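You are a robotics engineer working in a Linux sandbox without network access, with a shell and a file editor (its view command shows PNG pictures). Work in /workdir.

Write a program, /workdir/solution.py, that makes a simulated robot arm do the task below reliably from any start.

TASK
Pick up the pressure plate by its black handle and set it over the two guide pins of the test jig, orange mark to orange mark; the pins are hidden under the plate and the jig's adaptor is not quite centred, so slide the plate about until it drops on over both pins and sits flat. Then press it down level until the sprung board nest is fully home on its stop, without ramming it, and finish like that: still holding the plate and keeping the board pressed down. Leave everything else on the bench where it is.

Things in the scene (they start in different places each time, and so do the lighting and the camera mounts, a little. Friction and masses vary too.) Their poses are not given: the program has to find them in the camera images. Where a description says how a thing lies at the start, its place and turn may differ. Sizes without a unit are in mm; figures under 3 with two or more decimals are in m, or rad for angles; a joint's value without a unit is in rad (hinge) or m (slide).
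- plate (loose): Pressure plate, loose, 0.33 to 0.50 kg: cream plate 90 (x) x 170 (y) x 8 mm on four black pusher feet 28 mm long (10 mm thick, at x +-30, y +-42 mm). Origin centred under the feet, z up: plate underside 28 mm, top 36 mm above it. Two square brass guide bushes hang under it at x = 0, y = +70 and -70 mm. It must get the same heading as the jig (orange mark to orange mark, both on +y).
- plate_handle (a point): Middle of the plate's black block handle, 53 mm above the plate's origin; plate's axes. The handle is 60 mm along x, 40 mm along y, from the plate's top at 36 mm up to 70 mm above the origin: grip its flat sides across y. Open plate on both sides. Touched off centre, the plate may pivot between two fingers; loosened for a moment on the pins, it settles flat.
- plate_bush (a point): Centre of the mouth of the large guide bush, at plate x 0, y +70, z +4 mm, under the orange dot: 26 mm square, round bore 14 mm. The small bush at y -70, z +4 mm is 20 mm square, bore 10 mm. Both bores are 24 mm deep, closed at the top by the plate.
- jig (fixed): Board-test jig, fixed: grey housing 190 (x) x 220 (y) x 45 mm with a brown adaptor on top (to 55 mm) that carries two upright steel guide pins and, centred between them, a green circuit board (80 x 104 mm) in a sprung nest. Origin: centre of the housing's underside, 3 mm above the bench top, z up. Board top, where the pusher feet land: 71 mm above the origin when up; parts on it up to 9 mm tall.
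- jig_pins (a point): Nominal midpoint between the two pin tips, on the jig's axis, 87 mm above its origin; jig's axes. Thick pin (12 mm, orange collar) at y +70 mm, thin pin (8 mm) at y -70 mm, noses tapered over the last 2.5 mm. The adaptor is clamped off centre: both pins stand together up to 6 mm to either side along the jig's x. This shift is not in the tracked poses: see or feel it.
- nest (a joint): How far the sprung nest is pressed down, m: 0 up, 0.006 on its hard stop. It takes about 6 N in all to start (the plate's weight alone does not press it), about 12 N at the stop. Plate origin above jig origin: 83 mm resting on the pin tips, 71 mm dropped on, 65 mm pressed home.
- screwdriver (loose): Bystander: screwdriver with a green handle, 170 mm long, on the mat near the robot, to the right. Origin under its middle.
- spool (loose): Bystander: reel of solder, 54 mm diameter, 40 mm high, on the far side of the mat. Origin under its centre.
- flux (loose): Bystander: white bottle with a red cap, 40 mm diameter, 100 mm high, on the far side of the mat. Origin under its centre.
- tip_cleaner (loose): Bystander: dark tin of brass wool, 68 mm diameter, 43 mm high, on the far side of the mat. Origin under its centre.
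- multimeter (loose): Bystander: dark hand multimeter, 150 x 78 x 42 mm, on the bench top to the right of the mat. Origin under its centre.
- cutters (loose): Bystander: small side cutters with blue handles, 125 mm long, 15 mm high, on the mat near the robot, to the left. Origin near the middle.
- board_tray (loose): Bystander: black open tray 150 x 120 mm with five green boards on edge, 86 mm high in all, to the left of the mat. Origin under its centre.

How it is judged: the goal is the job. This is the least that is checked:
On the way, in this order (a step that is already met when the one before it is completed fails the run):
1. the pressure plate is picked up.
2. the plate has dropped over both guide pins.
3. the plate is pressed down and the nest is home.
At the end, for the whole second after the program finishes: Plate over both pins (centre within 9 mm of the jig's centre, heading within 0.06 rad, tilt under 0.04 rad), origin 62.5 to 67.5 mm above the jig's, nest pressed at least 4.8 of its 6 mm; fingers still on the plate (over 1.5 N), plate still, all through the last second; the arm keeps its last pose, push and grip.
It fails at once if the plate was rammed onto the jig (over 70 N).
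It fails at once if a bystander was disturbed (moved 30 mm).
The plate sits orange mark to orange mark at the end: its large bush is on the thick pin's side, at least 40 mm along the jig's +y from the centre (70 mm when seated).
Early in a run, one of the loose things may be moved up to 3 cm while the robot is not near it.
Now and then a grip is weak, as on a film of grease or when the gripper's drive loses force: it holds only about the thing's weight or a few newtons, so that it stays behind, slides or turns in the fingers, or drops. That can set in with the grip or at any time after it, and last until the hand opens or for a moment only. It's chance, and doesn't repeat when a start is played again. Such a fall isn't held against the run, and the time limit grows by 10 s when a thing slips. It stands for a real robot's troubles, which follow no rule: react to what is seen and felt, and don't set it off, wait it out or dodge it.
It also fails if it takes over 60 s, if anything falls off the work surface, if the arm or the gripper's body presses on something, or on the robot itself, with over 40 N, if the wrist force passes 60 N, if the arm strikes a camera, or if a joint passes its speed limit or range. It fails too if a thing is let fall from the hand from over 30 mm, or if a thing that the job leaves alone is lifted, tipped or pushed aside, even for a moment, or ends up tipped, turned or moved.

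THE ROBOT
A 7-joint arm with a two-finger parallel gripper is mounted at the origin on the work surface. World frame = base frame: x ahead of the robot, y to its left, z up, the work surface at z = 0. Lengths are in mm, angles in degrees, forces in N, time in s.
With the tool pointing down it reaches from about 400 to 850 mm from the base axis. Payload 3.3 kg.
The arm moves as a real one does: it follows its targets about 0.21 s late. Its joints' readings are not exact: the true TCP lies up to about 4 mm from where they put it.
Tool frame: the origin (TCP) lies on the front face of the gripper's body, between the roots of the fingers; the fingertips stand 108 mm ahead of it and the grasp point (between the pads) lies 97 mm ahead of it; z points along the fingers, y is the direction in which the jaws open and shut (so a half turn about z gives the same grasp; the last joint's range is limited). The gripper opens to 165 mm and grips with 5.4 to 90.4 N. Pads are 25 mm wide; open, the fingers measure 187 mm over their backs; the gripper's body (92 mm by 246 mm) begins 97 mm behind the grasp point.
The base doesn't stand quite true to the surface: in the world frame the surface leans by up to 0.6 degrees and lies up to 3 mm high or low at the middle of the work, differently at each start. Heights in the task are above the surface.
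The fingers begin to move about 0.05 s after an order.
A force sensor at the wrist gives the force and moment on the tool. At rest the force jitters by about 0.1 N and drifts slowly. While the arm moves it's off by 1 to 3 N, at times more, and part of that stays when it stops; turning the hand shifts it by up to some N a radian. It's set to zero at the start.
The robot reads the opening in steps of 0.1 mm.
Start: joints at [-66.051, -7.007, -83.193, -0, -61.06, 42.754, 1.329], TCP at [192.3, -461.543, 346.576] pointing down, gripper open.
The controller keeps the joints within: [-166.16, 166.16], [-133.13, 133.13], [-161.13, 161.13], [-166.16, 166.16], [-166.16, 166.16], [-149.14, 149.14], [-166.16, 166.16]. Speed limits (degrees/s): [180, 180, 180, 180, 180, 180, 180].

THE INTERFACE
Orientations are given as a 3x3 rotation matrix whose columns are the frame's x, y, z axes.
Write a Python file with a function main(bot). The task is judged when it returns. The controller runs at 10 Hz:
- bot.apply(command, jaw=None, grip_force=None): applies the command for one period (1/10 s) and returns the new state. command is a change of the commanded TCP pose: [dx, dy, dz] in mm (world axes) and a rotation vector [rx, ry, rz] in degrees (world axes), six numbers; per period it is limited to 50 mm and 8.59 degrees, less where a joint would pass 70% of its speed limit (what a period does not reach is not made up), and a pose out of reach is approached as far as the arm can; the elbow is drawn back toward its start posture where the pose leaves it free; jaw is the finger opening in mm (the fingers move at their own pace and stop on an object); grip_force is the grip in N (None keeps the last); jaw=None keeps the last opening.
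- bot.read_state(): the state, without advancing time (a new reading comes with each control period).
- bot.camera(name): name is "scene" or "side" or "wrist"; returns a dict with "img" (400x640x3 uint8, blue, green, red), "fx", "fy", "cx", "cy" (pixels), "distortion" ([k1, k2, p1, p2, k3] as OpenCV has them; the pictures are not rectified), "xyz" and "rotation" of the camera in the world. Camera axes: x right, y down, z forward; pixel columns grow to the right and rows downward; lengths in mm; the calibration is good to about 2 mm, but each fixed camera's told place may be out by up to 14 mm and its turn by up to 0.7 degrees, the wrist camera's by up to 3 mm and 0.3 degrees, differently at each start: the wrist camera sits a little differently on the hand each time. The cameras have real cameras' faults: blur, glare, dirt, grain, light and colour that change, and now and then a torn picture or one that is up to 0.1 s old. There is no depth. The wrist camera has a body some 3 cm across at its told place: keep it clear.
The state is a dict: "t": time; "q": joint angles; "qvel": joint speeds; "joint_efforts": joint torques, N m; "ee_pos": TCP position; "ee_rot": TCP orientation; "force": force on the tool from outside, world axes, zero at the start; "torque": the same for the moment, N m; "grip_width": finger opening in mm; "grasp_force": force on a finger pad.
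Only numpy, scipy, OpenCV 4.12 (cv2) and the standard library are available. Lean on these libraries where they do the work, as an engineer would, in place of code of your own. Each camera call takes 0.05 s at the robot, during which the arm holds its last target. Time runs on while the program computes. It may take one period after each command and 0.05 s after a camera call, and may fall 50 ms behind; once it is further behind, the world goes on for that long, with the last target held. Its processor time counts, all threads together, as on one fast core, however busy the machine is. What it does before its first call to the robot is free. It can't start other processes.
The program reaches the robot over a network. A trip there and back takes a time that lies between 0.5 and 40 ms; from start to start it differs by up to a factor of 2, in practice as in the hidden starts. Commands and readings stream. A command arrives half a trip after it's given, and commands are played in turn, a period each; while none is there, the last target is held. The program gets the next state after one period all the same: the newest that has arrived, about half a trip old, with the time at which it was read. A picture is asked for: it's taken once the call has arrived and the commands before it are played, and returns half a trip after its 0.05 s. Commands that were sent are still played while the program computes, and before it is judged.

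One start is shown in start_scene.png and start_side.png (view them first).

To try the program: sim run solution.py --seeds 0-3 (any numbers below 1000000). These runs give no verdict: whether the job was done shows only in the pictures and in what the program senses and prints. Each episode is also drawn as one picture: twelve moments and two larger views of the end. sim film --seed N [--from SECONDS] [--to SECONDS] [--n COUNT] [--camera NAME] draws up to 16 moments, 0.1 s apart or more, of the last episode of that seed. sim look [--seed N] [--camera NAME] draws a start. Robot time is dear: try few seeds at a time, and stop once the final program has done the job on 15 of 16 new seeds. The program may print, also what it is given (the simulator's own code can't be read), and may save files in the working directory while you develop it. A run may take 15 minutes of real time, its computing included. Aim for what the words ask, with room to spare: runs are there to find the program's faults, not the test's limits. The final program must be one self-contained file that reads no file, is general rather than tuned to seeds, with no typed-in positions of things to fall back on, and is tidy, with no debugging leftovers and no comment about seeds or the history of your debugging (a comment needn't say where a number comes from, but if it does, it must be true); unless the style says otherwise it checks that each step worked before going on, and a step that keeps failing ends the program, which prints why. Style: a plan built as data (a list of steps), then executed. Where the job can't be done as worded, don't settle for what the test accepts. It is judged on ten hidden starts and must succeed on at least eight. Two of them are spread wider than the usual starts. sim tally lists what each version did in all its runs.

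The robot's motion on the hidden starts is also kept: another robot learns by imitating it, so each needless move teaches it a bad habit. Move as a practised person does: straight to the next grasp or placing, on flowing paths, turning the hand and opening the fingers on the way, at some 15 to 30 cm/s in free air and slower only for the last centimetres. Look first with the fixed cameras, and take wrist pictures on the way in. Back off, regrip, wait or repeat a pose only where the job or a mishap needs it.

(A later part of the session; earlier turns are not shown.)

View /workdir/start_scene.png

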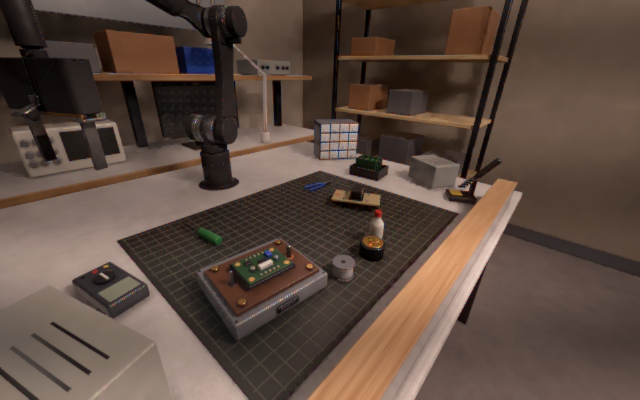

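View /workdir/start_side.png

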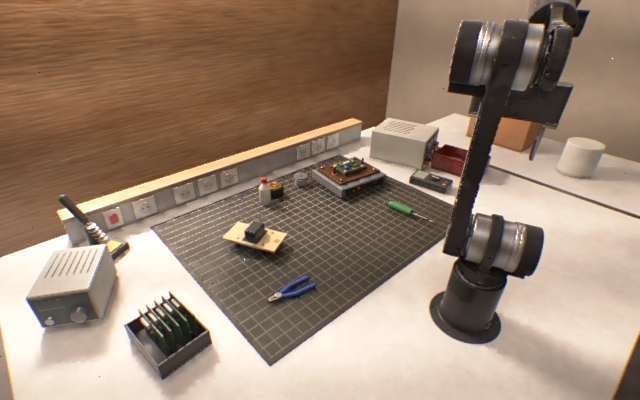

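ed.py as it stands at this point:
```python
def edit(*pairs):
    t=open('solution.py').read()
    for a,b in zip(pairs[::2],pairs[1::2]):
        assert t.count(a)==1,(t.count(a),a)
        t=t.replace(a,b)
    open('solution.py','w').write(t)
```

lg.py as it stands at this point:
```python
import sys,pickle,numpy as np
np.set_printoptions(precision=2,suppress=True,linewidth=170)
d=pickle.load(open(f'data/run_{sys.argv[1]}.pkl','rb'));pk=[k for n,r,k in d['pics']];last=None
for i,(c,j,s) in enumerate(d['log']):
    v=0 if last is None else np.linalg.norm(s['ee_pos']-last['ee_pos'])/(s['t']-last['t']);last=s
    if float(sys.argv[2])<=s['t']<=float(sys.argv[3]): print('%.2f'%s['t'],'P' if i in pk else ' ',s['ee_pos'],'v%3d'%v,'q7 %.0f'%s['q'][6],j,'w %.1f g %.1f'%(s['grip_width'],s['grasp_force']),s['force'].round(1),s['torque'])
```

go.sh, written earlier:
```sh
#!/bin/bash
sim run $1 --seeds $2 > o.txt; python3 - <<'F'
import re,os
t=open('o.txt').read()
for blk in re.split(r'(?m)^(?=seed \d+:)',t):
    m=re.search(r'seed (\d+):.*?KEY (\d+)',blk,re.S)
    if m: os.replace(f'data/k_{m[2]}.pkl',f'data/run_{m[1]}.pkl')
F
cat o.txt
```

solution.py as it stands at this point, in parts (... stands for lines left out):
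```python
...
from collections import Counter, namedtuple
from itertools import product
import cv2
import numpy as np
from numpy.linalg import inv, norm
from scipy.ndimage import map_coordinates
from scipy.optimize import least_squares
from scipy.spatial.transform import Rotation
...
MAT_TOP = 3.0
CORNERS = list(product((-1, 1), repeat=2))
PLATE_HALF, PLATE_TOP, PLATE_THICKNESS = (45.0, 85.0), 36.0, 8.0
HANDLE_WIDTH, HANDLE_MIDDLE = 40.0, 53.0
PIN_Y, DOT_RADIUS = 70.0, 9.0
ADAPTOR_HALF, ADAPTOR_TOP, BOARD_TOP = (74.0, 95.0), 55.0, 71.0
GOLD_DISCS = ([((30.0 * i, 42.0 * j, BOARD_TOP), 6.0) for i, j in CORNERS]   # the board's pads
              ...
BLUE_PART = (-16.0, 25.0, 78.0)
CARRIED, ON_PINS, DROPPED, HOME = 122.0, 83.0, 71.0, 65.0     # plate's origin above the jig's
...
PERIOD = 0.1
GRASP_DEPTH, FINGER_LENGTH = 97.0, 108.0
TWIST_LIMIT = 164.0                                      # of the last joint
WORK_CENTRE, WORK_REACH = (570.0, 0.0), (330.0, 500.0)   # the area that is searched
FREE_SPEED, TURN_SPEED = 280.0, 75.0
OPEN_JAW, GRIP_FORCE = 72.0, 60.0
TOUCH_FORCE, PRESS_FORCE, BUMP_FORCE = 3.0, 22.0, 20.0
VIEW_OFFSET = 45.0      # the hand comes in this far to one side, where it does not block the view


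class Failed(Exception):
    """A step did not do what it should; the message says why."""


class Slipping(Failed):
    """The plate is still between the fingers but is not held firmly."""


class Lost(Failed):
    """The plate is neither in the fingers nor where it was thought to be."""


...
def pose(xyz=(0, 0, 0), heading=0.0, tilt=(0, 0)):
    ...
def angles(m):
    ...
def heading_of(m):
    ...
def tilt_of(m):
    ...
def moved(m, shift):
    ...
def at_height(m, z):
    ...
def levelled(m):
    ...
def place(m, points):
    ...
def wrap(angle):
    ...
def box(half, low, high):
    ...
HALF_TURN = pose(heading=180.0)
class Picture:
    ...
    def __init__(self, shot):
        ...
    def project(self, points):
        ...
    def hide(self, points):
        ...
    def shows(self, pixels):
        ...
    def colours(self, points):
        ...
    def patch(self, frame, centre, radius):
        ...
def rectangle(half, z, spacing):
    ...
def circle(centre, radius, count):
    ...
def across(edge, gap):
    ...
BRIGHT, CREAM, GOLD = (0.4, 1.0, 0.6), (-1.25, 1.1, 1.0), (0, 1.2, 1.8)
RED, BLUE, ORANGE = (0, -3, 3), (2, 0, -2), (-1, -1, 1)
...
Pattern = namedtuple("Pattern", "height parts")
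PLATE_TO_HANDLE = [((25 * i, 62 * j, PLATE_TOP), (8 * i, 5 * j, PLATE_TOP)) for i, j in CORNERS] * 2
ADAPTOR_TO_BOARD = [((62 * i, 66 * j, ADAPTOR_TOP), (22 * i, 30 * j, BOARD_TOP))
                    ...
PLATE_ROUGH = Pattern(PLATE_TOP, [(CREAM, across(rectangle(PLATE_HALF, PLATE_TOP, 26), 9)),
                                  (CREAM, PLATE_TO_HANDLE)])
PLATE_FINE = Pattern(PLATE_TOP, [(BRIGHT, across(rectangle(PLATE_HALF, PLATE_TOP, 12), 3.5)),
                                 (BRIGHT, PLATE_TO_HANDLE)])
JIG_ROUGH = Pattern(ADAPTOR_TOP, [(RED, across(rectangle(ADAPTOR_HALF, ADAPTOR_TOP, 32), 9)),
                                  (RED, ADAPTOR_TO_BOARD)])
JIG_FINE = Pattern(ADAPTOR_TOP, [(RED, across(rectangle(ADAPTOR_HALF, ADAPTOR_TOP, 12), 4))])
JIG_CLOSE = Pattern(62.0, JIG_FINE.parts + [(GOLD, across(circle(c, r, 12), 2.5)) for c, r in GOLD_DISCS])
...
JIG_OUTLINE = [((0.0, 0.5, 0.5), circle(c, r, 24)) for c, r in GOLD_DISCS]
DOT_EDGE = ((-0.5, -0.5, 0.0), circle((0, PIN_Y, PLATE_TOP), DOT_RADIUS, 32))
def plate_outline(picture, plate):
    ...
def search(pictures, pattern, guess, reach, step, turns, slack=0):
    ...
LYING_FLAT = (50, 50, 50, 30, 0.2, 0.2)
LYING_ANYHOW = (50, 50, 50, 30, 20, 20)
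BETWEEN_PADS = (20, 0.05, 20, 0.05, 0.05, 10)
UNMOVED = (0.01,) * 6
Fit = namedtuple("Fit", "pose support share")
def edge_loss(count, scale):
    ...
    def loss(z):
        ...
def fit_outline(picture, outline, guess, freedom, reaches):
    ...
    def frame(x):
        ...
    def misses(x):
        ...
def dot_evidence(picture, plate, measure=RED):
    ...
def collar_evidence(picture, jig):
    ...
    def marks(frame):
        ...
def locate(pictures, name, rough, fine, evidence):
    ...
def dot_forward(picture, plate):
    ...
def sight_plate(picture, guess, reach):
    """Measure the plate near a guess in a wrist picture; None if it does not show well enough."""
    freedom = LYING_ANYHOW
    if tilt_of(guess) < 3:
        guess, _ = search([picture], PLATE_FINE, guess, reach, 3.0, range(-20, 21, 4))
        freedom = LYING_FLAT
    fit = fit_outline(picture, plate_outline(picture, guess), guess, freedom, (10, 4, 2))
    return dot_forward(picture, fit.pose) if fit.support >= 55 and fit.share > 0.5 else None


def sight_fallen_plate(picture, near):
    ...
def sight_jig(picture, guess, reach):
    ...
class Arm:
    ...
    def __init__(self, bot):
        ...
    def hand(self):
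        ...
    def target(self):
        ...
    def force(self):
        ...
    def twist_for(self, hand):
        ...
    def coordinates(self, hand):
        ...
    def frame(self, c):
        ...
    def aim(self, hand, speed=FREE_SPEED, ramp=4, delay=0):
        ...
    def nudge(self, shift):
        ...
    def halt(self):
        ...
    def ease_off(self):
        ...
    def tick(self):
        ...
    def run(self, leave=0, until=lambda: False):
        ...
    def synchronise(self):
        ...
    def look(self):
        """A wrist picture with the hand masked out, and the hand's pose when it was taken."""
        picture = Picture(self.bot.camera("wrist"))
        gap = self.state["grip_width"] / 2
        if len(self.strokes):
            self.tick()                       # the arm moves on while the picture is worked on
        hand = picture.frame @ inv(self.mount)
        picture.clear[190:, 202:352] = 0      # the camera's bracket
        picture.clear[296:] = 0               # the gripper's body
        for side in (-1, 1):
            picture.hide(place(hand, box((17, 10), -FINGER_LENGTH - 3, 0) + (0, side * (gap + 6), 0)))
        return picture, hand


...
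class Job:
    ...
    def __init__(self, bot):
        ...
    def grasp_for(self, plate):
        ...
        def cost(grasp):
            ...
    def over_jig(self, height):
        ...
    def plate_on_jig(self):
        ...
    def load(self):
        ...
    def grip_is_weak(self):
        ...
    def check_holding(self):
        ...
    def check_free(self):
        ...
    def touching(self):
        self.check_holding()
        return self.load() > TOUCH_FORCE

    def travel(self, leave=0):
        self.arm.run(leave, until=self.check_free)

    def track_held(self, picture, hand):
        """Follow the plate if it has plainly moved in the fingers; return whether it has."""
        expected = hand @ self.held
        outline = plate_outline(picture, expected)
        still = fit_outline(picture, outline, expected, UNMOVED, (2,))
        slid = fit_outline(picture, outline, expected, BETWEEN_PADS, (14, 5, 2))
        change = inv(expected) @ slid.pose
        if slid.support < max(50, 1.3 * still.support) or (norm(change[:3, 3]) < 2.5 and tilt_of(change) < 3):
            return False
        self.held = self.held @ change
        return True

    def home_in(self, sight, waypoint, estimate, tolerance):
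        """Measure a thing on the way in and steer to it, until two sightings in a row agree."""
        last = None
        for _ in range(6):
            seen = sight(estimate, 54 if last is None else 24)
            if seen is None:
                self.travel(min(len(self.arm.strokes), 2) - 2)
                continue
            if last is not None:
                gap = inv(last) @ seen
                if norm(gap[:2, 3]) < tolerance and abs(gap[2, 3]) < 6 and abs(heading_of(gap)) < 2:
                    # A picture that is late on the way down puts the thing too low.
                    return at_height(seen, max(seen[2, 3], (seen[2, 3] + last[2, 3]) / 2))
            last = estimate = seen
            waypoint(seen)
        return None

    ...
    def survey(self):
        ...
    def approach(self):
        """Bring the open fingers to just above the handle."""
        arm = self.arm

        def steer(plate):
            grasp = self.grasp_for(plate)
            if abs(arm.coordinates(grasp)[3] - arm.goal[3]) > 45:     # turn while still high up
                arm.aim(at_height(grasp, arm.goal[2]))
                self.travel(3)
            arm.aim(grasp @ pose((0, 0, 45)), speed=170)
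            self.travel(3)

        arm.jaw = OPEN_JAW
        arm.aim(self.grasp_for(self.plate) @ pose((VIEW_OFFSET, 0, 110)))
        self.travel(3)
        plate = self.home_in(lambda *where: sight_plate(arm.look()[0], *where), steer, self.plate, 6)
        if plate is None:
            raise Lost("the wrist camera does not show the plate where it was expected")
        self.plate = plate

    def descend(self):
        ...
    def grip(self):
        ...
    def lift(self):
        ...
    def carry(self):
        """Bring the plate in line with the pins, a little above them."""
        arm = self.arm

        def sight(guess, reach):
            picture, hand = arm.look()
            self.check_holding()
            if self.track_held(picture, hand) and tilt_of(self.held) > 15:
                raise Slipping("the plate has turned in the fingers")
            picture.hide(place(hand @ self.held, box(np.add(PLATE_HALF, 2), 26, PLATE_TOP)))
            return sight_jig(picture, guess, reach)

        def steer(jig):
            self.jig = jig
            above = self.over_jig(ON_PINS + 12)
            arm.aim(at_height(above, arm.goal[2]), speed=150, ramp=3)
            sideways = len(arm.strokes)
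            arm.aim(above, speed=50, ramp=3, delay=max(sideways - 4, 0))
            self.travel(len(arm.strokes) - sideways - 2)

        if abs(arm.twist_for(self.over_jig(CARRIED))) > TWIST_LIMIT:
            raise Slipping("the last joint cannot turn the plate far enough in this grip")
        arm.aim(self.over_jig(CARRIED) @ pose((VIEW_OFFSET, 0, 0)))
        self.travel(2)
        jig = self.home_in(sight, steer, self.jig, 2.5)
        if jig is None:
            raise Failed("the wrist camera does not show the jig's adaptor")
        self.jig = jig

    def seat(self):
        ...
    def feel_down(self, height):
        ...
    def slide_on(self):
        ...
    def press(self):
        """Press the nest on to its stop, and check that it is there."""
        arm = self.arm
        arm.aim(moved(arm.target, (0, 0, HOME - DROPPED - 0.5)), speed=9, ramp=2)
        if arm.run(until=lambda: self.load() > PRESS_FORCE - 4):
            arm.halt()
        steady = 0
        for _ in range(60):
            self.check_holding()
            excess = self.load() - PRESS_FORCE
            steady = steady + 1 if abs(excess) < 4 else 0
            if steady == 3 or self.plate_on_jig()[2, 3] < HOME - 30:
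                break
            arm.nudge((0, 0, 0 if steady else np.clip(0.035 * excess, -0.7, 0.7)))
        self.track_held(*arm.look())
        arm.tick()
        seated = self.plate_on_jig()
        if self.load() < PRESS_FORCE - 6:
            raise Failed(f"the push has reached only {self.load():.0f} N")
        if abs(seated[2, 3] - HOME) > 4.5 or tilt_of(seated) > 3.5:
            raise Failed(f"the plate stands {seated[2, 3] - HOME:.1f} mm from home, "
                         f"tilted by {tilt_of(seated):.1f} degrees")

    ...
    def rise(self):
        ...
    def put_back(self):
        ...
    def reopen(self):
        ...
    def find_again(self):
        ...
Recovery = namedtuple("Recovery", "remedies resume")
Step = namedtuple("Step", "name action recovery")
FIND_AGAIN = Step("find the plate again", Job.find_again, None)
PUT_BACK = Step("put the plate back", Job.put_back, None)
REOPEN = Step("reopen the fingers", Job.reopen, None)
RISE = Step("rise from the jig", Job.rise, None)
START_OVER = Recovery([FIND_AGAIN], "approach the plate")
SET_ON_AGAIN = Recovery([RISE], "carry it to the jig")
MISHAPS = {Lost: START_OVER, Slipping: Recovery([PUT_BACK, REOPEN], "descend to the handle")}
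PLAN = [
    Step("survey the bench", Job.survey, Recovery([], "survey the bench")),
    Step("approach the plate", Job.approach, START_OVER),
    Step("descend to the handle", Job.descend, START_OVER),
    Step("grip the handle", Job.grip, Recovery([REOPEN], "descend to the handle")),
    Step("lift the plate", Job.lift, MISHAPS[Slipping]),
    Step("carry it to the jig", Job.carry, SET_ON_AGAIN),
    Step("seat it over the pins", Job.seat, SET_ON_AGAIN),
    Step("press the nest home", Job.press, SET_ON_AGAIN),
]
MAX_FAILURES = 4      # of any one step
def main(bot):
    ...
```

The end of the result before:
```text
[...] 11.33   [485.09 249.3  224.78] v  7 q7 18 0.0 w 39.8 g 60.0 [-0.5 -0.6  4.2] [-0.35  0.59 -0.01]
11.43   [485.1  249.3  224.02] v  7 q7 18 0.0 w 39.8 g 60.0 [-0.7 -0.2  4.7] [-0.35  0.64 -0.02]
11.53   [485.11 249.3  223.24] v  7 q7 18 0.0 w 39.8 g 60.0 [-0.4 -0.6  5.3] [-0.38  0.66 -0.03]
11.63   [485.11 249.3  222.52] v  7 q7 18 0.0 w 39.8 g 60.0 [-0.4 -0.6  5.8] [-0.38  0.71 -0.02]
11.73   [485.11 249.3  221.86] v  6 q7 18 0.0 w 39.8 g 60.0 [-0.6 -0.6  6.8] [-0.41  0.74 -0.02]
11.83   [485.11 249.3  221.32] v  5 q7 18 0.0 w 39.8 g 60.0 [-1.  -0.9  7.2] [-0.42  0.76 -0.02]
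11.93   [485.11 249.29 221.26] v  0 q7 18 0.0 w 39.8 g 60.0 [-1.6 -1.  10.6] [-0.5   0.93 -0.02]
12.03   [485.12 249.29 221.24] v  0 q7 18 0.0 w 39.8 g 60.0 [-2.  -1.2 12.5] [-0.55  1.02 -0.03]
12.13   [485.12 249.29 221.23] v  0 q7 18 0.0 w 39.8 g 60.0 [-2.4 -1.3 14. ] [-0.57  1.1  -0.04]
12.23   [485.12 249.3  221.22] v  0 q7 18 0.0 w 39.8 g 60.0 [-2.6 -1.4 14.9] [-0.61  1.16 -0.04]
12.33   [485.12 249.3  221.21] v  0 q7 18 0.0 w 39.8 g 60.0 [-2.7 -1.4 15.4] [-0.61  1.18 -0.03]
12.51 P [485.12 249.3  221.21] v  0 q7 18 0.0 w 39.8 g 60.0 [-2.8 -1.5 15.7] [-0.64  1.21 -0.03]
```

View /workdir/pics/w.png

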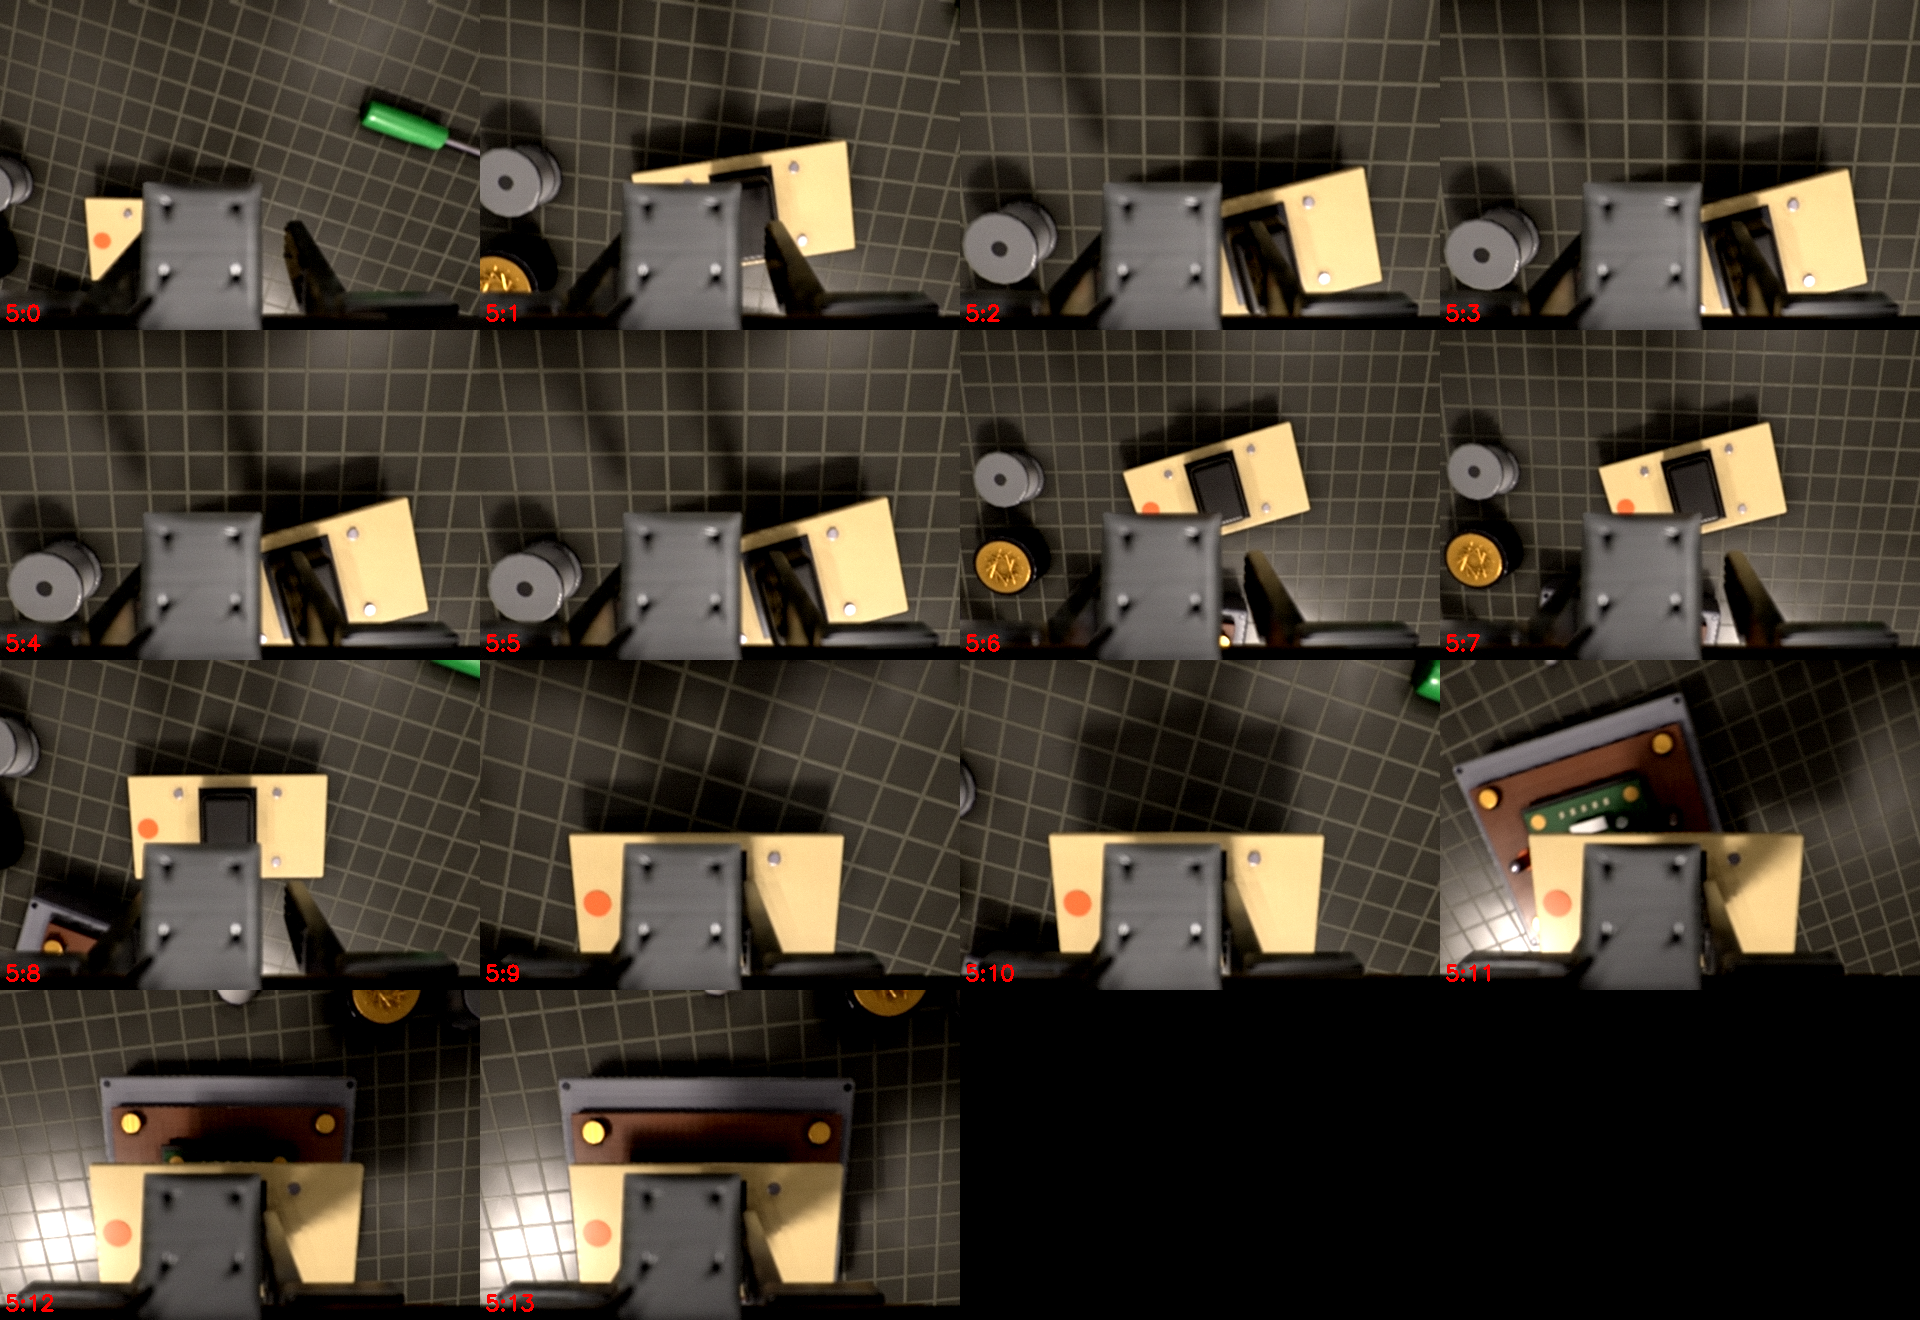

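```bash
cd /workdir; python3 - <<'E'
from ed import edit
edit("picture.clear[190:, 202:352] = 0 ","picture.clear[180:, 200:354] = 0 ",
"VIEW_OFFSET = 45.0 ","VIEW_OFFSET = 30.0 ",
'''        last = None
        for _ in range(6):
            seen = sight(estimate, 54 if last is None else 24)
            if seen is None:
                self.travel(min(len(self.arm.strokes), 2) - 2)
                continue
''','''        last = None
        for _ in range(6):
            seen = sight(estimate, 54 if last is None else 24)
            if seen is None or abs(seen[2, 3] - estimate[2, 3]) > 16:
                last = None
                self.travel(min(len(self.arm.strokes), 2) - 2)
                continue
''',
'''    def track_held(self''','''    def travel_into_view(self, thing, leave):
        """Travel until little of the way is left and the thing is not behind the camera's bracket."""
        self.travel(leave)
        self.arm.run(-2, until=lambda: self.check_free() or (inv(self.arm.hand) @ thing)[0, 3] < 0)

    def track_held(self''',
'''pose((VIEW_OFFSET, 0, 110)))
        self.travel(3)''','''pose((VIEW_OFFSET, 0, 110)))
        self.travel_into_view(self.plate, 5)''',
'''        if abs(arm.twist_for(self.over_jig(CARRIED))) > TWIST_LIMIT:
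            raise Slipping("the last joint cannot turn the plate far enough in this grip")
        arm.aim(self.over_jig(CARRIED) @ pose((VIEW_OFFSET, 0, 0)))
        self.travel(2)''','''        arm.aim(self.over_jig(CARRIED) @ pose((VIEW_OFFSET, 0, 0)))
        self.travel_into_view(self.jig, 5)''',
'''            above = self.over_jig(ON_PINS + 12)
''','''            above = self.over_jig(ON_PINS + 12)
            if abs(arm.twist_for(above)) > TWIST_LIMIT:
                raise BadGrip("the last joint cannot turn the plate far enough in this grip")
''',
'''        if slid.support < max(50, 1.3 * still.support) or (norm(change[:3, 3]) < 2.5 and tilt_of(change) < 3):
            return False
        self.held = self.held @ change
        return True
''','''        plain = slid.share > 0.6 and slid.support > 1.5 * still.support
        if plain and (norm(change[:3, 3]) > 2.5 or tilt_of(change) > 3):
            self.held = self.held @ change
            return True
        return False
''',
"if abs(seated[2, 3] - HOME) > 4.5 or","if not -8 < seated[2, 3] - HOME < 4 or",
'"""The plate is still between the fingers but is not held firmly."""','"""The plate is still between the fingers, but the job needs it gripped afresh."""',
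"fit.support >= 55 and","fit.support >= 50 and")
t=open('solution.py').read().replace("Slipping","BadGrip");open('solution.py','w').write(t)
E
cat > inj.py <<'E'

_m2=main
def main(bot):
    st=dict(g=None,n=0,done=False)
    class B:
        def read_state(s): return bot.read_state()
        def camera(s,n): return bot.camera(n)
        def apply(s,c,jaw=None,grip_force=None):
            st['n']+=1
            if st['g'] is not None and not st['done']:
                k=st['n']-st['g']
                if MODE=='drop' and WHEN(st,k) and 'at' not in st: st['at']=k;print('INJECT at',st['s']['ee_pos'])
                if MODE=='drop' and 'at' in st:
                    jaw=46
                    if k>=st['at']+2: st['done']=True
                if MODE=='weak' and (WHEN(st,k) or 'at' in st):
                    st['at']=1;grip_force=5.4
                    if jaw>50: st['done']=True;grip_force=60
            r=bot.apply(c,jaw,grip_force);st['s']=r
            if st['g'] is None and r['grasp_force']>20: st['g']=st['n']
            return r
    _m2(B())
E
F='locate|survey|KEY|drawn|printed'
(cat solution.py trace.py; echo "
_sj=sight_jig
def sight_jig(*a):
    r=_sj(*a);return None if r is None else r@pose((4.5,2.5,0))"; cat rec.py) > dev.py; ./go.sh dev.py 10 | grep -v -E "$F"; python3 lg.py 10 7 25 | awk 'NR%2' | cut -c1-130
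(cat solution.py trace.py; echo "
_gf=Job.grasp_for
Job.grasp_for=lambda j,p:_gf(j,p)@pose(heading=14)"; cat rec.py) > dev.py; ./go.sh dev.py 11 | grep -v -E "$F"
```

```text
seed 10: ran (38.67 s, 0.05 s of it while the program computed)
  peaks (forces smoothed over 0.04 s; joint_speed as a share of its limit): {'wrist_N': 11.98, 'joint_speed': 0.34}
          sight_plate [ 540.7 -251.     2.3   49.1    0.    -0. ] ['152:0.99']
          sight_plate [ 540.1 -253.7    2.4   48.9   -0.    -0. ] ['94:1.00']
      [2.7] approach the plate q7 -73 F [ 0.4 -0.1 -1.3] held None rel None
      [3.7] descend to the handle q7 -73 F [ 0.2 -0.3  0.4] held None rel None
          sight_plate [ 539.2 -254.     2.    48.9    0.     0. ] ['122:0.95']
      [4.3] grip the handle q7 -73 F [ 1.1 -0.2  2.4] held [   0.9   -2.4 -151.3 -179.9   -0.3   -0.4] rel [  73.1 -456.2   -1.    60.9    0.     0. ]
      [5.2] lift the plate q7 -73 F [-0.9  0.1 -3.1] held [   0.9   -2.4 -151.3 -179.9   -0.3   -0.4] rel [  72.  -456.1   87.3   61.     0.     0.2]
          sight_jig [568.2 193.2   4.6 -11.8   0.    0. ] ['121:0.94', '121:0.94', '85:0.66', '92:0.72', '94:1.00']
          sight_jig [568.6 192.7   4.2 -11.7   0.    0. ] ['106:0.82', '102:0.80', '48:1.00']
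      [8.3] carry it to the jig q7 32 F [-0.2  0.  -3.1] held [   0.9   -2.4 -151.3 -179.9   -0.3   -0.4] rel [ -1.3  -0.2 103.3  -0.1   0.1   0. ]
       SLIDE from [ 0.6 -0.2 81.7 -0.1  0.2 -0. ]
       SLIDE to [-1.2 -3.6 80.1  0.1 -0.1  0.7]
      [14.1] seat it over the pins q7 31 F [-4.7  1.9  4.2] held [   0.9   -2.4 -151.3 -179.9   -0.3   -0.4] rel [-1.6 -3.3 80.  -0.1  0.1  0.4]
    14.1 s, seat it over the pins: the plate does not go down over the pins
          sight_jig [568.5 192.9   4.5 -11.7   0.    0. ] ['84:0.65', '77:0.61', '48:1.00']
          sight_jig [568.7 192.7   4.3 -11.7   0.    0. ] ['100:0.78', '97:0.76', '48:1.00']
      [16.0] carry it to the jig q7 32 F [ 0.6 -0.4 -3.6] held [   0.9   -2.4 -151.3 -179.9   -0.3   -0.4] rel [ -1.   -0.8 103.5  -0.2   0.1   0.1]
       SLIDE from [ 0.5 -0.1 81.7 -0.1  0.2 -0. ]
       SLIDE to [-1.1 -3.1 80.1  0.1 -0.1  0.7]
      [21.9] seat it over the pins q7 31 F [-5.3  1.9  3.1] held [   0.9   -2.4 -151.3 -179.9   -0.3   -0.4] rel [-1.5 -2.9 80.  -0.   0.1  0.4]
    21.9 s, seat it over the pins: the plate does not go down over the pins
          sight_jig [568.3 192.9   4.3 -11.7   0.    0. ] ['93:0.72', '81:0.64', '67:1.00']
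          sight_jig [568.7 192.7   4.2 -11.7   0.    0. ] ['99:0.77', '96:0.75', '48:1.00']
      [23.9] carry it to the jig q7 32 F [ 0.2  0.  -4. ] held [   0.9   -2.4 -151.3 -179.9   -0.3   -0.4] rel [ -1.2  -0.8 103.5  -0.2   0.1   0.1]
       SLIDE from [ 0.5 -0.  81.8 -0.1  0.2 -0. ]
       SLIDE to [-1.1 -3.5 80.3  0.1 -0.1  0.7]
      [29.7] seat it over the pins q7 31 F [-5.2  1.7  3.2] held [   0.9   -2.4 -151.3 -179.9   -0.3   -0.4] rel [-1.5 -3.2 80.3 -0.   0.1  0.4]
    29.7 s, seat it over the pins: the plate does not go down over the pins
          sight_jig [568.3 192.9   4.3 -11.7   0.    0. ] ['91:0.71', '86:0.67', '66:1.00']
          sight_jig [568.6 192.7   4.1 -11.7   0.    0. ] ['103:0.80', '101:0.79', '48:1.00']
      [31.7] carry it to the jig q7 32 F [ 0.6  0.4 -3.9] held [   0.9   -2.4 -151.3 -179.9   -0.3   -0.4] rel [ -1.3  -0.7 103.5  -0.2   0.1   0.1]
       SLIDE from [ 0.6 -0.1 81.9 -0.1  0.2 -0. ]
       SLIDE to [-1.5 -3.8 80.3  0.   0.   0.6]
      [37.3] seat it over the pins q7 31 F [-4.5  2.   4.5] held [   0.9   -2.4 -151.3 -179.9   -0.3   -0.4] rel [-1.8 -3.4 80.1 -0.1  0.2  0.3]
    37.3 s, seat it over the pins: the plate does not go down over the pins
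    Giving up: cannot seat it over the pins.
1 run
7.08   [559.69 142.7  278.04] v264 q7 18 0.0 w 39.8 g 59.9 [ 1.3 -0.  -5.1] [ 0.02  0.02 -0.  ]
7.37 P [538.66 199.68 278.04] v183 q7 32 0.0 w 39.8 g 59.9 [-1.   0.9 -4.2] [ 0.18  0.1  -0.  ]
7.57   [534.34 209.9  277.87] v 32 q7 34 0.0 w 39.8 g 59.9 [-0.9  0.5 -3.8] [ 0.12  0.08 -0.02]
7.77   [543.33 206.9  274.15] v 82 q7 34 0.0 w 39.8 g 59.9 [-1.  -0.2 -3.4] [ 0.07  0.12 -0.01]
7.97   [563.98 197.53 267.98] v115 q7 32 0.0 w 39.8 g 59.9 [-0.4 -1.6 -3.4] [ 0.01 -0.01 -0.01]
8.26 P [571.86 192.52 259.02] v 28 q7 32 0.0 w 39.8 g 59.9 [-0.2  0.  -3.1] [ 0.02  0.   -0.01]
8.46   [571.91 194.36 253.48] v 33 q7 32 0.0 w 39.8 g 59.9 [-0.2 -0.5 -4. ] [0.   0.06 0.01]
8.66   [571.71 194.75 247.47] v 29 q7 32 0.0 w 39.8 g 59.9 [-0.4 -0.4 -3.2] [ 0.02  0.02 -0.01]
8.86   [572.15 193.53 243.29] v 17 q7 32 0.0 w 39.8 g 59.9 [-0.5 -0.1 -4.3] [ 0.02  0.03 -0.  ]
9.06   [572.94 192.44 242.36] v  6 q7 32 0.0 w 39.8 g 59.9 [ 0.1 -0.4 -3.8] [ 0.01  0.03 -0.02]
9.26   [573.31 192.01 241.04] v  9 q7 32 0.0 w 39.8 g 59.9 [-0.2 -0.7 -3.9] [ 0.01  0.04 -0.01]
9.46   [573.3  191.96 238.52] v 12 q7 32 0.0 w 39.8 g 59.9 [-0.1 -0.5 -4.2] [ 0.02  0.03 -0.  ]
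9.66   [573.53 191.91 237.39] v  3 q7 32 0.0 w 39.8 g 59.8 [-1.4  0.   6.3] [-0.39  0.54 -0.1 ]
9.86   [573.54 191.91 237.35] v  0 q7 32 0.0 w 39.8 g 59.8 [-1.7 -0.2  7.1] [-0.38  0.59 -0.11]
10.06   [573.54 191.91 237.35] v  0 q7 32 0.0 w 39.8 g 59.8 [-1.7 -0.2  7.2] [-0.38  0.59 -0.1 ]
10.26   [573.54 191.91 237.35] v  0 q7 32 0.0 w 39.8 g 59.8 [-1.7 -0.2  7.1] [-0.39  0.6  -0.09]
10.46   [573.45 191.88 237.39] v  0 q7 32 0.0 w 39.8 g 59.8 [-0.8  0.1  5.3] [-0.31  0.36 -0.09]
10.66   [573.63 191.37 237.42] v  4 q7 32 0.0 w 39.8 g 59.8 [-0.6  1.6  5.5] [-0.01  0.34 -0.05]
10.86   [573.97 190.52 237.43] v  3 q7 31 0.0 w 39.8 g 59.8 [-0.8  1.6  6.1] [-0.06  0.39 -0.08]
11.06   [574.48 190.58 237.43] v  2 q7 31 0.0 w 39.8 g 59.8 [-2.4  0.3  6.7] [-0.21  0.74 -0.08]
11.26   [575.07 190.76 237.46] v  3 q7 32 0.0 w 39.8 g 59.8 [-2.2 -1.2  6.2] [-0.52  0.67 -0.02]
11.46   [575.29 190.9  237.5 ] v  0 q7 32 0.0 w 39.8 g 59.8 [-1.9 -1.2  5.7] [-0.53  0.6  -0.01]
11.66   [575.28 191.06 237.52] v  1 q7 32 0.0 w 39.8 g 59.8 [-1.  -1.7  4.8] [-0.63  0.36 -0.  ]
11.86   [574.29 192.61 237.62] v 12 q7 32 0.0 w 39.8 g 59.8 [ 0.3 -1.3  1.9] [-0.65 -0.05  0.05]
12.06   [571.76 193.71 237.61] v 13 q7 32 0.0 w 39.8 g 59.8 [ 0.8 -0.4 -0.2] [-0.37 -0.11  0.07]
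12.26   [568.31 193.29 236.54] v 23 q7 32 0.0 w 39.8 g 59.9 [-0.3 -1.1 -3.8] [-0.13  0.06  0.01]
12.46   [568.12 193.41 236.87] v  2 q7 32 0.0 w 39.8 g 59.9 [-0.  -0.7 -3.7] [-0.03  0.02 -0.01]
12.66   [569.2  190.63 236.88] v 18 q7 31 0.0 w 39.8 g 59.9 [ 0.2 -0.4 -4.2] [ 0.01  0.03 -0.01]
12.86   [570.15 187.98 236.83] v 12 q7 31 0.0 w 39.8 g 59.9 [-0.3  0.1 -2.9] [0.15 0.1  0.  ]
13.06   [571.07 187.95 236.26] v  5 q7 31 0.0 w 39.8 g 59.9 [-4.8  3.7  3.4] [ 0.89  1.45 -0.15]
13.26   [571.87 188.35 236.01] v  4 q7 31 0.0 w 39.8 g 59.9 [-6.7  3.6  5.4] [ 0.92  2.02 -0.17]
13.46   [572.54 188.71 235.87] v  3 q7 31 0.0 w 39.8 g 59.9 [-8.5  3.   6.4] [ 0.93  2.5  -0.09]
13.66   [573.1  189.1  235.79] v  3 q7 31 0.0 w 39.8 g 59.9 [-9.3  2.2  7.2] [ 0.76  2.75 -0.02]
13.86   [572.36 189.25 235.81] v  5 q7 31 0.0 w 39.8 g 59.9 [-5.7  1.5  4. ] [ 0.45  1.67 -0.02]
14.06   [571.73 189.16 235.71] v  2 q7 31 0.0 w 39.8 g 59.8 [-4.7  1.9  4.2] [ 0.5   1.42 -0.07]
14.26   [571.63 189.13 235.74] v  0 q7 31 0.0 w 39.8 g 59.9 [-4.4  2.1  2.6] [ 0.53  1.34 -0.08]
14.46   [572.19 188.62 237.47] v 18 q7 31 0.0 w 39.8 g 59.9 [-0.9 -0.4 -5.4] [ 0.09  0.18 -0.02]
14.66   [573.1  187.83 252.23] v 84 q7 31 0.0 w 39.8 g 59.9 [-0.1 -0.2 -4.5] [ 0.01  0.06 -0.02]
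14.86   [572.25 189.   268.06] v 73 q7 31 0.0 w 39.8 g 59.9 [ 0.8 -0.1 -3.8] [ 0.01  0.03 -0.02]
15.06   [566.13 190.78 277.37] v 61 q7 32 0.0 w 39.8 g 59.9 [ 3.2 -2.1 -2.3] [-0.28 -0.33 -0.02]
15.35   [546.08 199.42 277.55] v 31 q7 33 0.0 w 39.8 g 59.9 [-0.3  0.1 -4. ] [ 0.05  0.06 -0.01]
15.55   [546.64 198.91 275.42] v 23 q7 33 0.0 w 39.8 g 59.9 [-1.   0.  -4.3] [ 0.01  0.25 -0.01]
15.75   [563.32 195.69 268.73] v 98 q7 32 0.0 w 39.8 g 59.9 [ 0.  -1.1 -3.1] [ 0.02 -0.   -0.01]
16.04 P [572.1  191.76 259.19] v 33 q7 32 0.0 w 39.8 g 59.9 [ 0.6 -0.4 -3.6] [ 0.02 -0.   -0.  ]
16.24   [572.53 193.8  253.56] v 34 q7 32 0.0 w 39.8 g 59.9 [ 0.8 -0.5 -3.4] [ 0.01  0.02 -0.01]
16.44   [572.15 193.71 247.45] v 29 q7 32 0.0 w 39.8 g 59.9 [ 0.2 -0.  -3.5] [ 0.01  0.02 -0.  ]
16.64   [572.18 193.58 243.31] v 16 q7 32 0.0 w 39.8 g 59.9 [-0.1 -0.3 -3.7] [ 0.02  0.04 -0.01]
16.84   [572.88 192.68 242.39] v  6 q7 32 0.0 w 39.8 g 59.9 [-0.2 -0.2 -3.6] [ 0.02  0.03 -0.01]
17.04   [573.25 192.17 241.06] v  9 q7 32 0.0 w 39.8 g 59.9 [-0.2 -0.2 -3.8] [0.02 0.03 0.  ]
17.24   [573.27 192.06 238.55] v 12 q7 32 0.0 w 39.8 g 59.9 [-0.3 -0.4 -3.5] [ 0.02  0.03 -0.01]
17.44   [573.48 192.04 237.39] v  2 q7 32 0.0 w 39.8 g 59.8 [-1.2 -1.2  6.5] [-0.54  0.47 -0.06]
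17.64   [573.5  192.04 237.35] v  0 q7 32 0.0 w 39.8 g 59.8 [-1.5 -1.1  7.1] [-0.54  0.53 -0.08]
17.84   [573.5  192.03 237.35] v  0 q7 32 0.0 w 39.8 g 59.8 [-1.4 -1.2  7.1] [-0.54  0.54 -0.09]
18.04   [573.49 192.04 237.35] v  0 q7 32 0.0 w 39.8 g 59.8 [-1.5 -1.3  7.1] [-0.54  0.52 -0.05]
18.24   [573.39 192.01 237.39] v  1 q7 32 0.0 w 39.8 g 59.8 [-0.6 -0.9  5.7] [-0.45  0.29 -0.05]
18.44   [573.43 191.71 237.39] v  1 q7 32 0.0 w 39.8 g 59.8 [-1.1  1.5  5.6] [-0.04  0.43 -0.08]
18.64   [573.77 190.96 237.39] v  3 q7 32 0.0 w 39.8 g 59.8 [-1.2  1.3  6. ] [-0.06  0.45 -0.07]
18.84   [574.28 191.02 237.39] v  2 q7 32 0.0 w 39.8 g 59.8 [-2.4  0.1  6.7] [-0.23  0.78 -0.08]
19.04   [574.91 191.21 237.44] v  4 q7 32 0.0 w 39.8 g 59.8 [-2.2 -1.3  6.8] [-0.64  0.68 -0.01]
19.24   [575.17 191.23 237.47] v  0 q7 32 0.0 w 39.8 g 59.8 [-1.8 -1.3  6.3] [-0.63  0.57 -0.01]
19.44   [575.13 191.49 237.5 ] v  2 q7 32 0.0 w 39.8 g 59.8 [-0.6 -2.2  5.3] [-0.8   0.27 -0.02]
19.64   [574.19 192.9  237.59] v 11 q7 32 0.0 w 39.8 g 59.8 [ 0.5 -1.6  2.5] [-0.8  -0.06  0.06]
19.84   [571.97 194.13 237.66] v 10 q7 32 0.0 w 39.8 g 59.8 [ 0.8 -0.5  1.8] [-0.51 -0.16  0.08]
20.04   [570.17 194.08 237.56] v 12 q7 32 0.0 w 39.8 g 59.8 [ 0.7 -0.7 -0.1] [-0.29 -0.15  0.07]
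20.24   [567.56 192.73 236.44] v 15 q7 32 0.0 w 39.8 g 59.9 [-0.1 -0.6 -3.2] [-0.   -0.03 -0.01]
20.44   [568.14 190.95 236.26] v 10 q7 31 0.0 w 39.8 g 59.9 [-0.3 -0.7 -4.1] [0.01 0.01 0.01]
20.64   [569.41 188.32 236.29] v 13 q7 31 0.0 w 39.8 g 59.9 [-0.5 -0.  -3.9] [ 0.18  0.1  -0.  ]
20.84   [571.03 188.16 236.23] v  7 q7 31 0.0 w 39.8 g 59.9 [-4.4  2.7  1. ] [ 0.75  1.29 -0.17]
21.04   [571.95 188.49 236.04] v  4 q7 31 0.0 w 39.8 g 59.9 [-6.8  2.7  4.4] [ 0.79  2.03 -0.18]
21.24   [572.64 188.84 235.91] v  3 q7 31 0.0 w 39.8 g 59.9 [-8.9  2.3  6. ] [ 0.78  2.52 -0.1 ]
21.44   [573.22 189.25 235.83] v  3 q7 31 0.0 w 39.8 g 59.9 [-9.7  1.7  6.3] [ 0.61  2.83 -0.03]
21.64   [573.25 189.85 235.83] v  2 q7 31 0.0 w 39.8 g 59.8 [-7.7  1.   3.4] [ 0.28  2.13 -0.02]
21.84   [572.23 189.61 235.73] v  4 q7 31 0.0 w 39.8 g 59.8 [-5.6  1.8  3.4] [ 0.48  1.67 -0.03]
22.04   [571.95 189.53 235.73] v  0 q7 31 0.0 w 39.8 g 59.8 [-5.2  2.   3. ] [ 0.52  1.54 -0.07]
22.24   [571.93 189.51 235.9 ] v  1 q7 31 0.0 w 39.8 g 59.9 [-4.7  1.6 -0.4] [ 0.51  1.36 -0.12]
22.44   [574.14 188.79 243.99] v 65 q7 31 0.0 w 39.8 g 59.9 [ 0.2 -0.4 -4.7] [ 0.01 -0.01  0.  ]
22.64   [572.87 188.81 260.81] v 85 q7 31 0.0 w 39.8 g 59.9 [-0.2 -0.9 -3.7] [-0.01  0.1  -0.  ]
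22.84   [570.69 190.13 273.  ] v 53 q7 32 0.0 w 39.8 g 59.9 [-0.1 -0.3 -4.8] [ 0.01  0.01 -0.01]
23.14 P [548.82 198.16 277.89] v 94 q7 33 0.0 w 39.8 g 59.9 [-2.1  2.9 -3.1] [ 0.42  0.3  -0.02]
23.34   [545.06 199.45 277.05] v 11 q7 33 0.0 w 39.8 g 59.9 [-0.  -1.3 -4.4] [-0.02  0.07 -0.02]
23.54   [554.29 197.29 272.27] v 83 q7 32 0.0 w 39.8 g 59.9 [-0.1 -0.4 -3.2] [ 0.02  0.06 -0.02]
23.74   [569.   193.66 264.57] v 73 q7 32 0.0 w 39.8 g 59.9 [ 0.8 -0.3 -3.5] [ 0.02 -0.04 -0.01]
24.03   [572.85 192.93 256.57] v 28 q7 32 0.0 w 39.8 g 59.9 [ 0.5 -0.6 -3.6] [ 0.02 -0.03 -0.01]
24.23   [571.83 193.67 250.16] v 32 q7 32 0.0 w 39.8 g 59.9 [-0.3 -0.2 -3.8] [-0.01  0.04 -0.  ]
24.43   [571.97 193.96 244.72] v 25 q7 32 0.0 w 39.8 g 59.9 [-0.3 -0.4 -3.8] [-0.02  0.02  0.  ]
24.63   [572.52 193.17 242.45] v  8 q7 32 0.0 w 39.8 g 59.9 [ 0.1 -0.  -3.8] [ 0.02  0.04 -0.01]
24.83   [573.2  192.41 241.8 ] v  5 q7 32 0.0 w 39.8 g 59.9 [ 0.  -0.4 -3.5] [0.02 0.03 0.  ]
seed 11: ran (43.81 s)
  peaks (forces smoothed over 0.04 s; joint_speed as a share of its limit): {'wrist_N': 9.01, 'joint_speed': 0.41}
          sight_plate [ 560.1 -175.3   -0.4  158.6   -0.1   -0. ] ['170:0.99']
          sight_plate [ 560.2 -176.7    0.2  158.4   -0.    -0. ] ['128:1.00']
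      [2.7] approach the plate q7 -9 F [0.5 0.2 0.1] held None rel None
      [3.7] descend to the handle q7 -9 F [-0.4  0.6  0.1] held None rel None
      [4.3] grip the handle q7 -9 F [-0.1  0.6  1.4] held None rel None
    4.3 s, grip the handle: the grip is weak
          sight_plate [ 560.4 -179.3    0.8  171.9   -0.    -0. ] ['105:0.86']
      [5.2] descend to the handle q7 -20 F [ 0.2 -0.3  0.4] held None rel None
          sight_plate [ 563.3 -179.9    2.5 -169.7    0.    -0. ] ['97:0.69']
      [5.8] grip the handle q7 -23 F [ 0.1 -0.8 -4.4] held [  -3.5    1.7 -148.4    4.     0.1   -0. ] rel [  68.6 -244.3    0.  -154.1    0.    -0.3]
      [6.7] lift the plate q7 -23 F [ 1.3  0.5 -4.4] held [  -3.5    1.7 -148.4    4.     0.1   -0. ] rel [  69.6 -244.5   89.9 -154.1   -0.    -0.4]
          sight_jig [561.9  90.6   1.  -15.6   0.    0. ] ['21:0.15', '64:0.51', '21:0.15', '51:0.40', '131:1.00']
          sight_jig [561.9  92.    0.1 -16.1   0.    0. ] ['26:0.19', '52:0.40', '48:1.00']
      [9.8] carry it to the jig q7 -150 F [-0.4  0.4 -4.9] held [  -3.5    1.7 -148.4    4.     0.1   -0. ] rel [  0.3  -1.7 104.2   0.5  -0.1  -0. ]
       SLIDE from [-0.2  0.9 83.6 -0.  -0.  -0.1]
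       SLIDE to [-5.5 -3.9 81.8 -0.1  0.1 -0. ]
      [18.2] seat it over the pins q7 -150 F [0.8 3.4 5.1] held [  -3.5    1.7 -148.4    4.     0.1   -0. ] rel [-5.6 -3.8 81.8 -0.2  0.1 -0. ]
    18.2 s, seat it over the pins: the plate does not go down over the pins
          sight_jig [562.1  92.    0.5 -16.1   0.    0. ] ['21:0.15', '52:0.38', '48:1.00']
          sight_jig [561.9  91.9   0.2 -16.1   0.    0. ] ['22:0.16', '53:0.39', '47:0.98']
      [20.0] carry it to the jig q7 -150 F [-0.1  0.  -5.4] held [  -3.5    1.7 -148.4    4.     0.1   -0. ] rel [  0.2   1.4 103.3   0.2   0.   -0.1]
       SLIDE from [-0.3  0.3 83.2  0.1 -0.  -0.1]
       SLIDE to [-5.2 -1.2 81.6 -0.1  0.1  0.1]
      [24.4] seat it over the pins q7 -149 F [ 1.   2.4 -0.3] held [  -3.5    1.7 -148.4    4.     0.1   -0. ] rel [-5.2 -1.4 81.8 -0.1 -0.  -0. ]
    24.4 s, seat it over the pins: the plate does not go down over the pins
          sight_jig [562.1  91.9   0.4 -16.1   0.    0. ] ['19:0.14', '51:0.37', '48:1.00']
          sight_jig [561.8  92.    0.4 -16.1   0.    0. ] ['21:0.15', '53:0.39', '48:1.00']
      [26.3] carry it to the jig q7 -150 F [-0.2 -0.  -4.7] held [  -3.5    1.7 -148.4    4.     0.1   -0. ] rel [  0.3   1.3 103.1   0.2   0.   -0.1]
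       SLIDE from [-0.4  0.3 82.4  0.1 -0.1 -0.1]
      [35.7] seat it over the pins q7 -150 F [ 1.   0.3 -3. ] held [  -3.5    1.7 -148.4    4.     0.1   -0. ] rel [ 9.6 -2.5 81.9  0.1 -0.1 -0.3]
    35.7 s, seat it over the pins: the plate does not drop on anywhere near the pins
          sight_jig [561.8  91.9   0.3 -16.1   0.    0. ] ['42:0.30', '47:0.34', '65:0.93']
          sight_jig [561.8  91.9   0.1 -16.1   0.    0. ] ['43:0.31', '46:0.33', '48:1.00']
      [37.4] carry it to the jig q7 -150 F [ 0.9  0.4 -5.2] held [  -3.5    1.7 -148.4    4.     0.1   -0. ] rel [  0.4   0.6 103.1   0.1  -0.   -0.1]
       SLIDE from [ 1.2  0.4 81.2 -0.1  0.1 -0.3]
       SLIDE to [-2.4 -2.5 79.3  0.1 -0.   0.3]
      [42.5] seat it over the pins q7 -150 F [0.1 3.  4.2] held [  -3.5    1.7 -148.4    4.     0.1   -0. ] rel [-2.5 -2.4 79.3  0.  -0.   0.1]
    42.5 s, seat it over the pins: the plate does not go down over the pins
    Giving up: cannot seat it over the pins.
1 run
```

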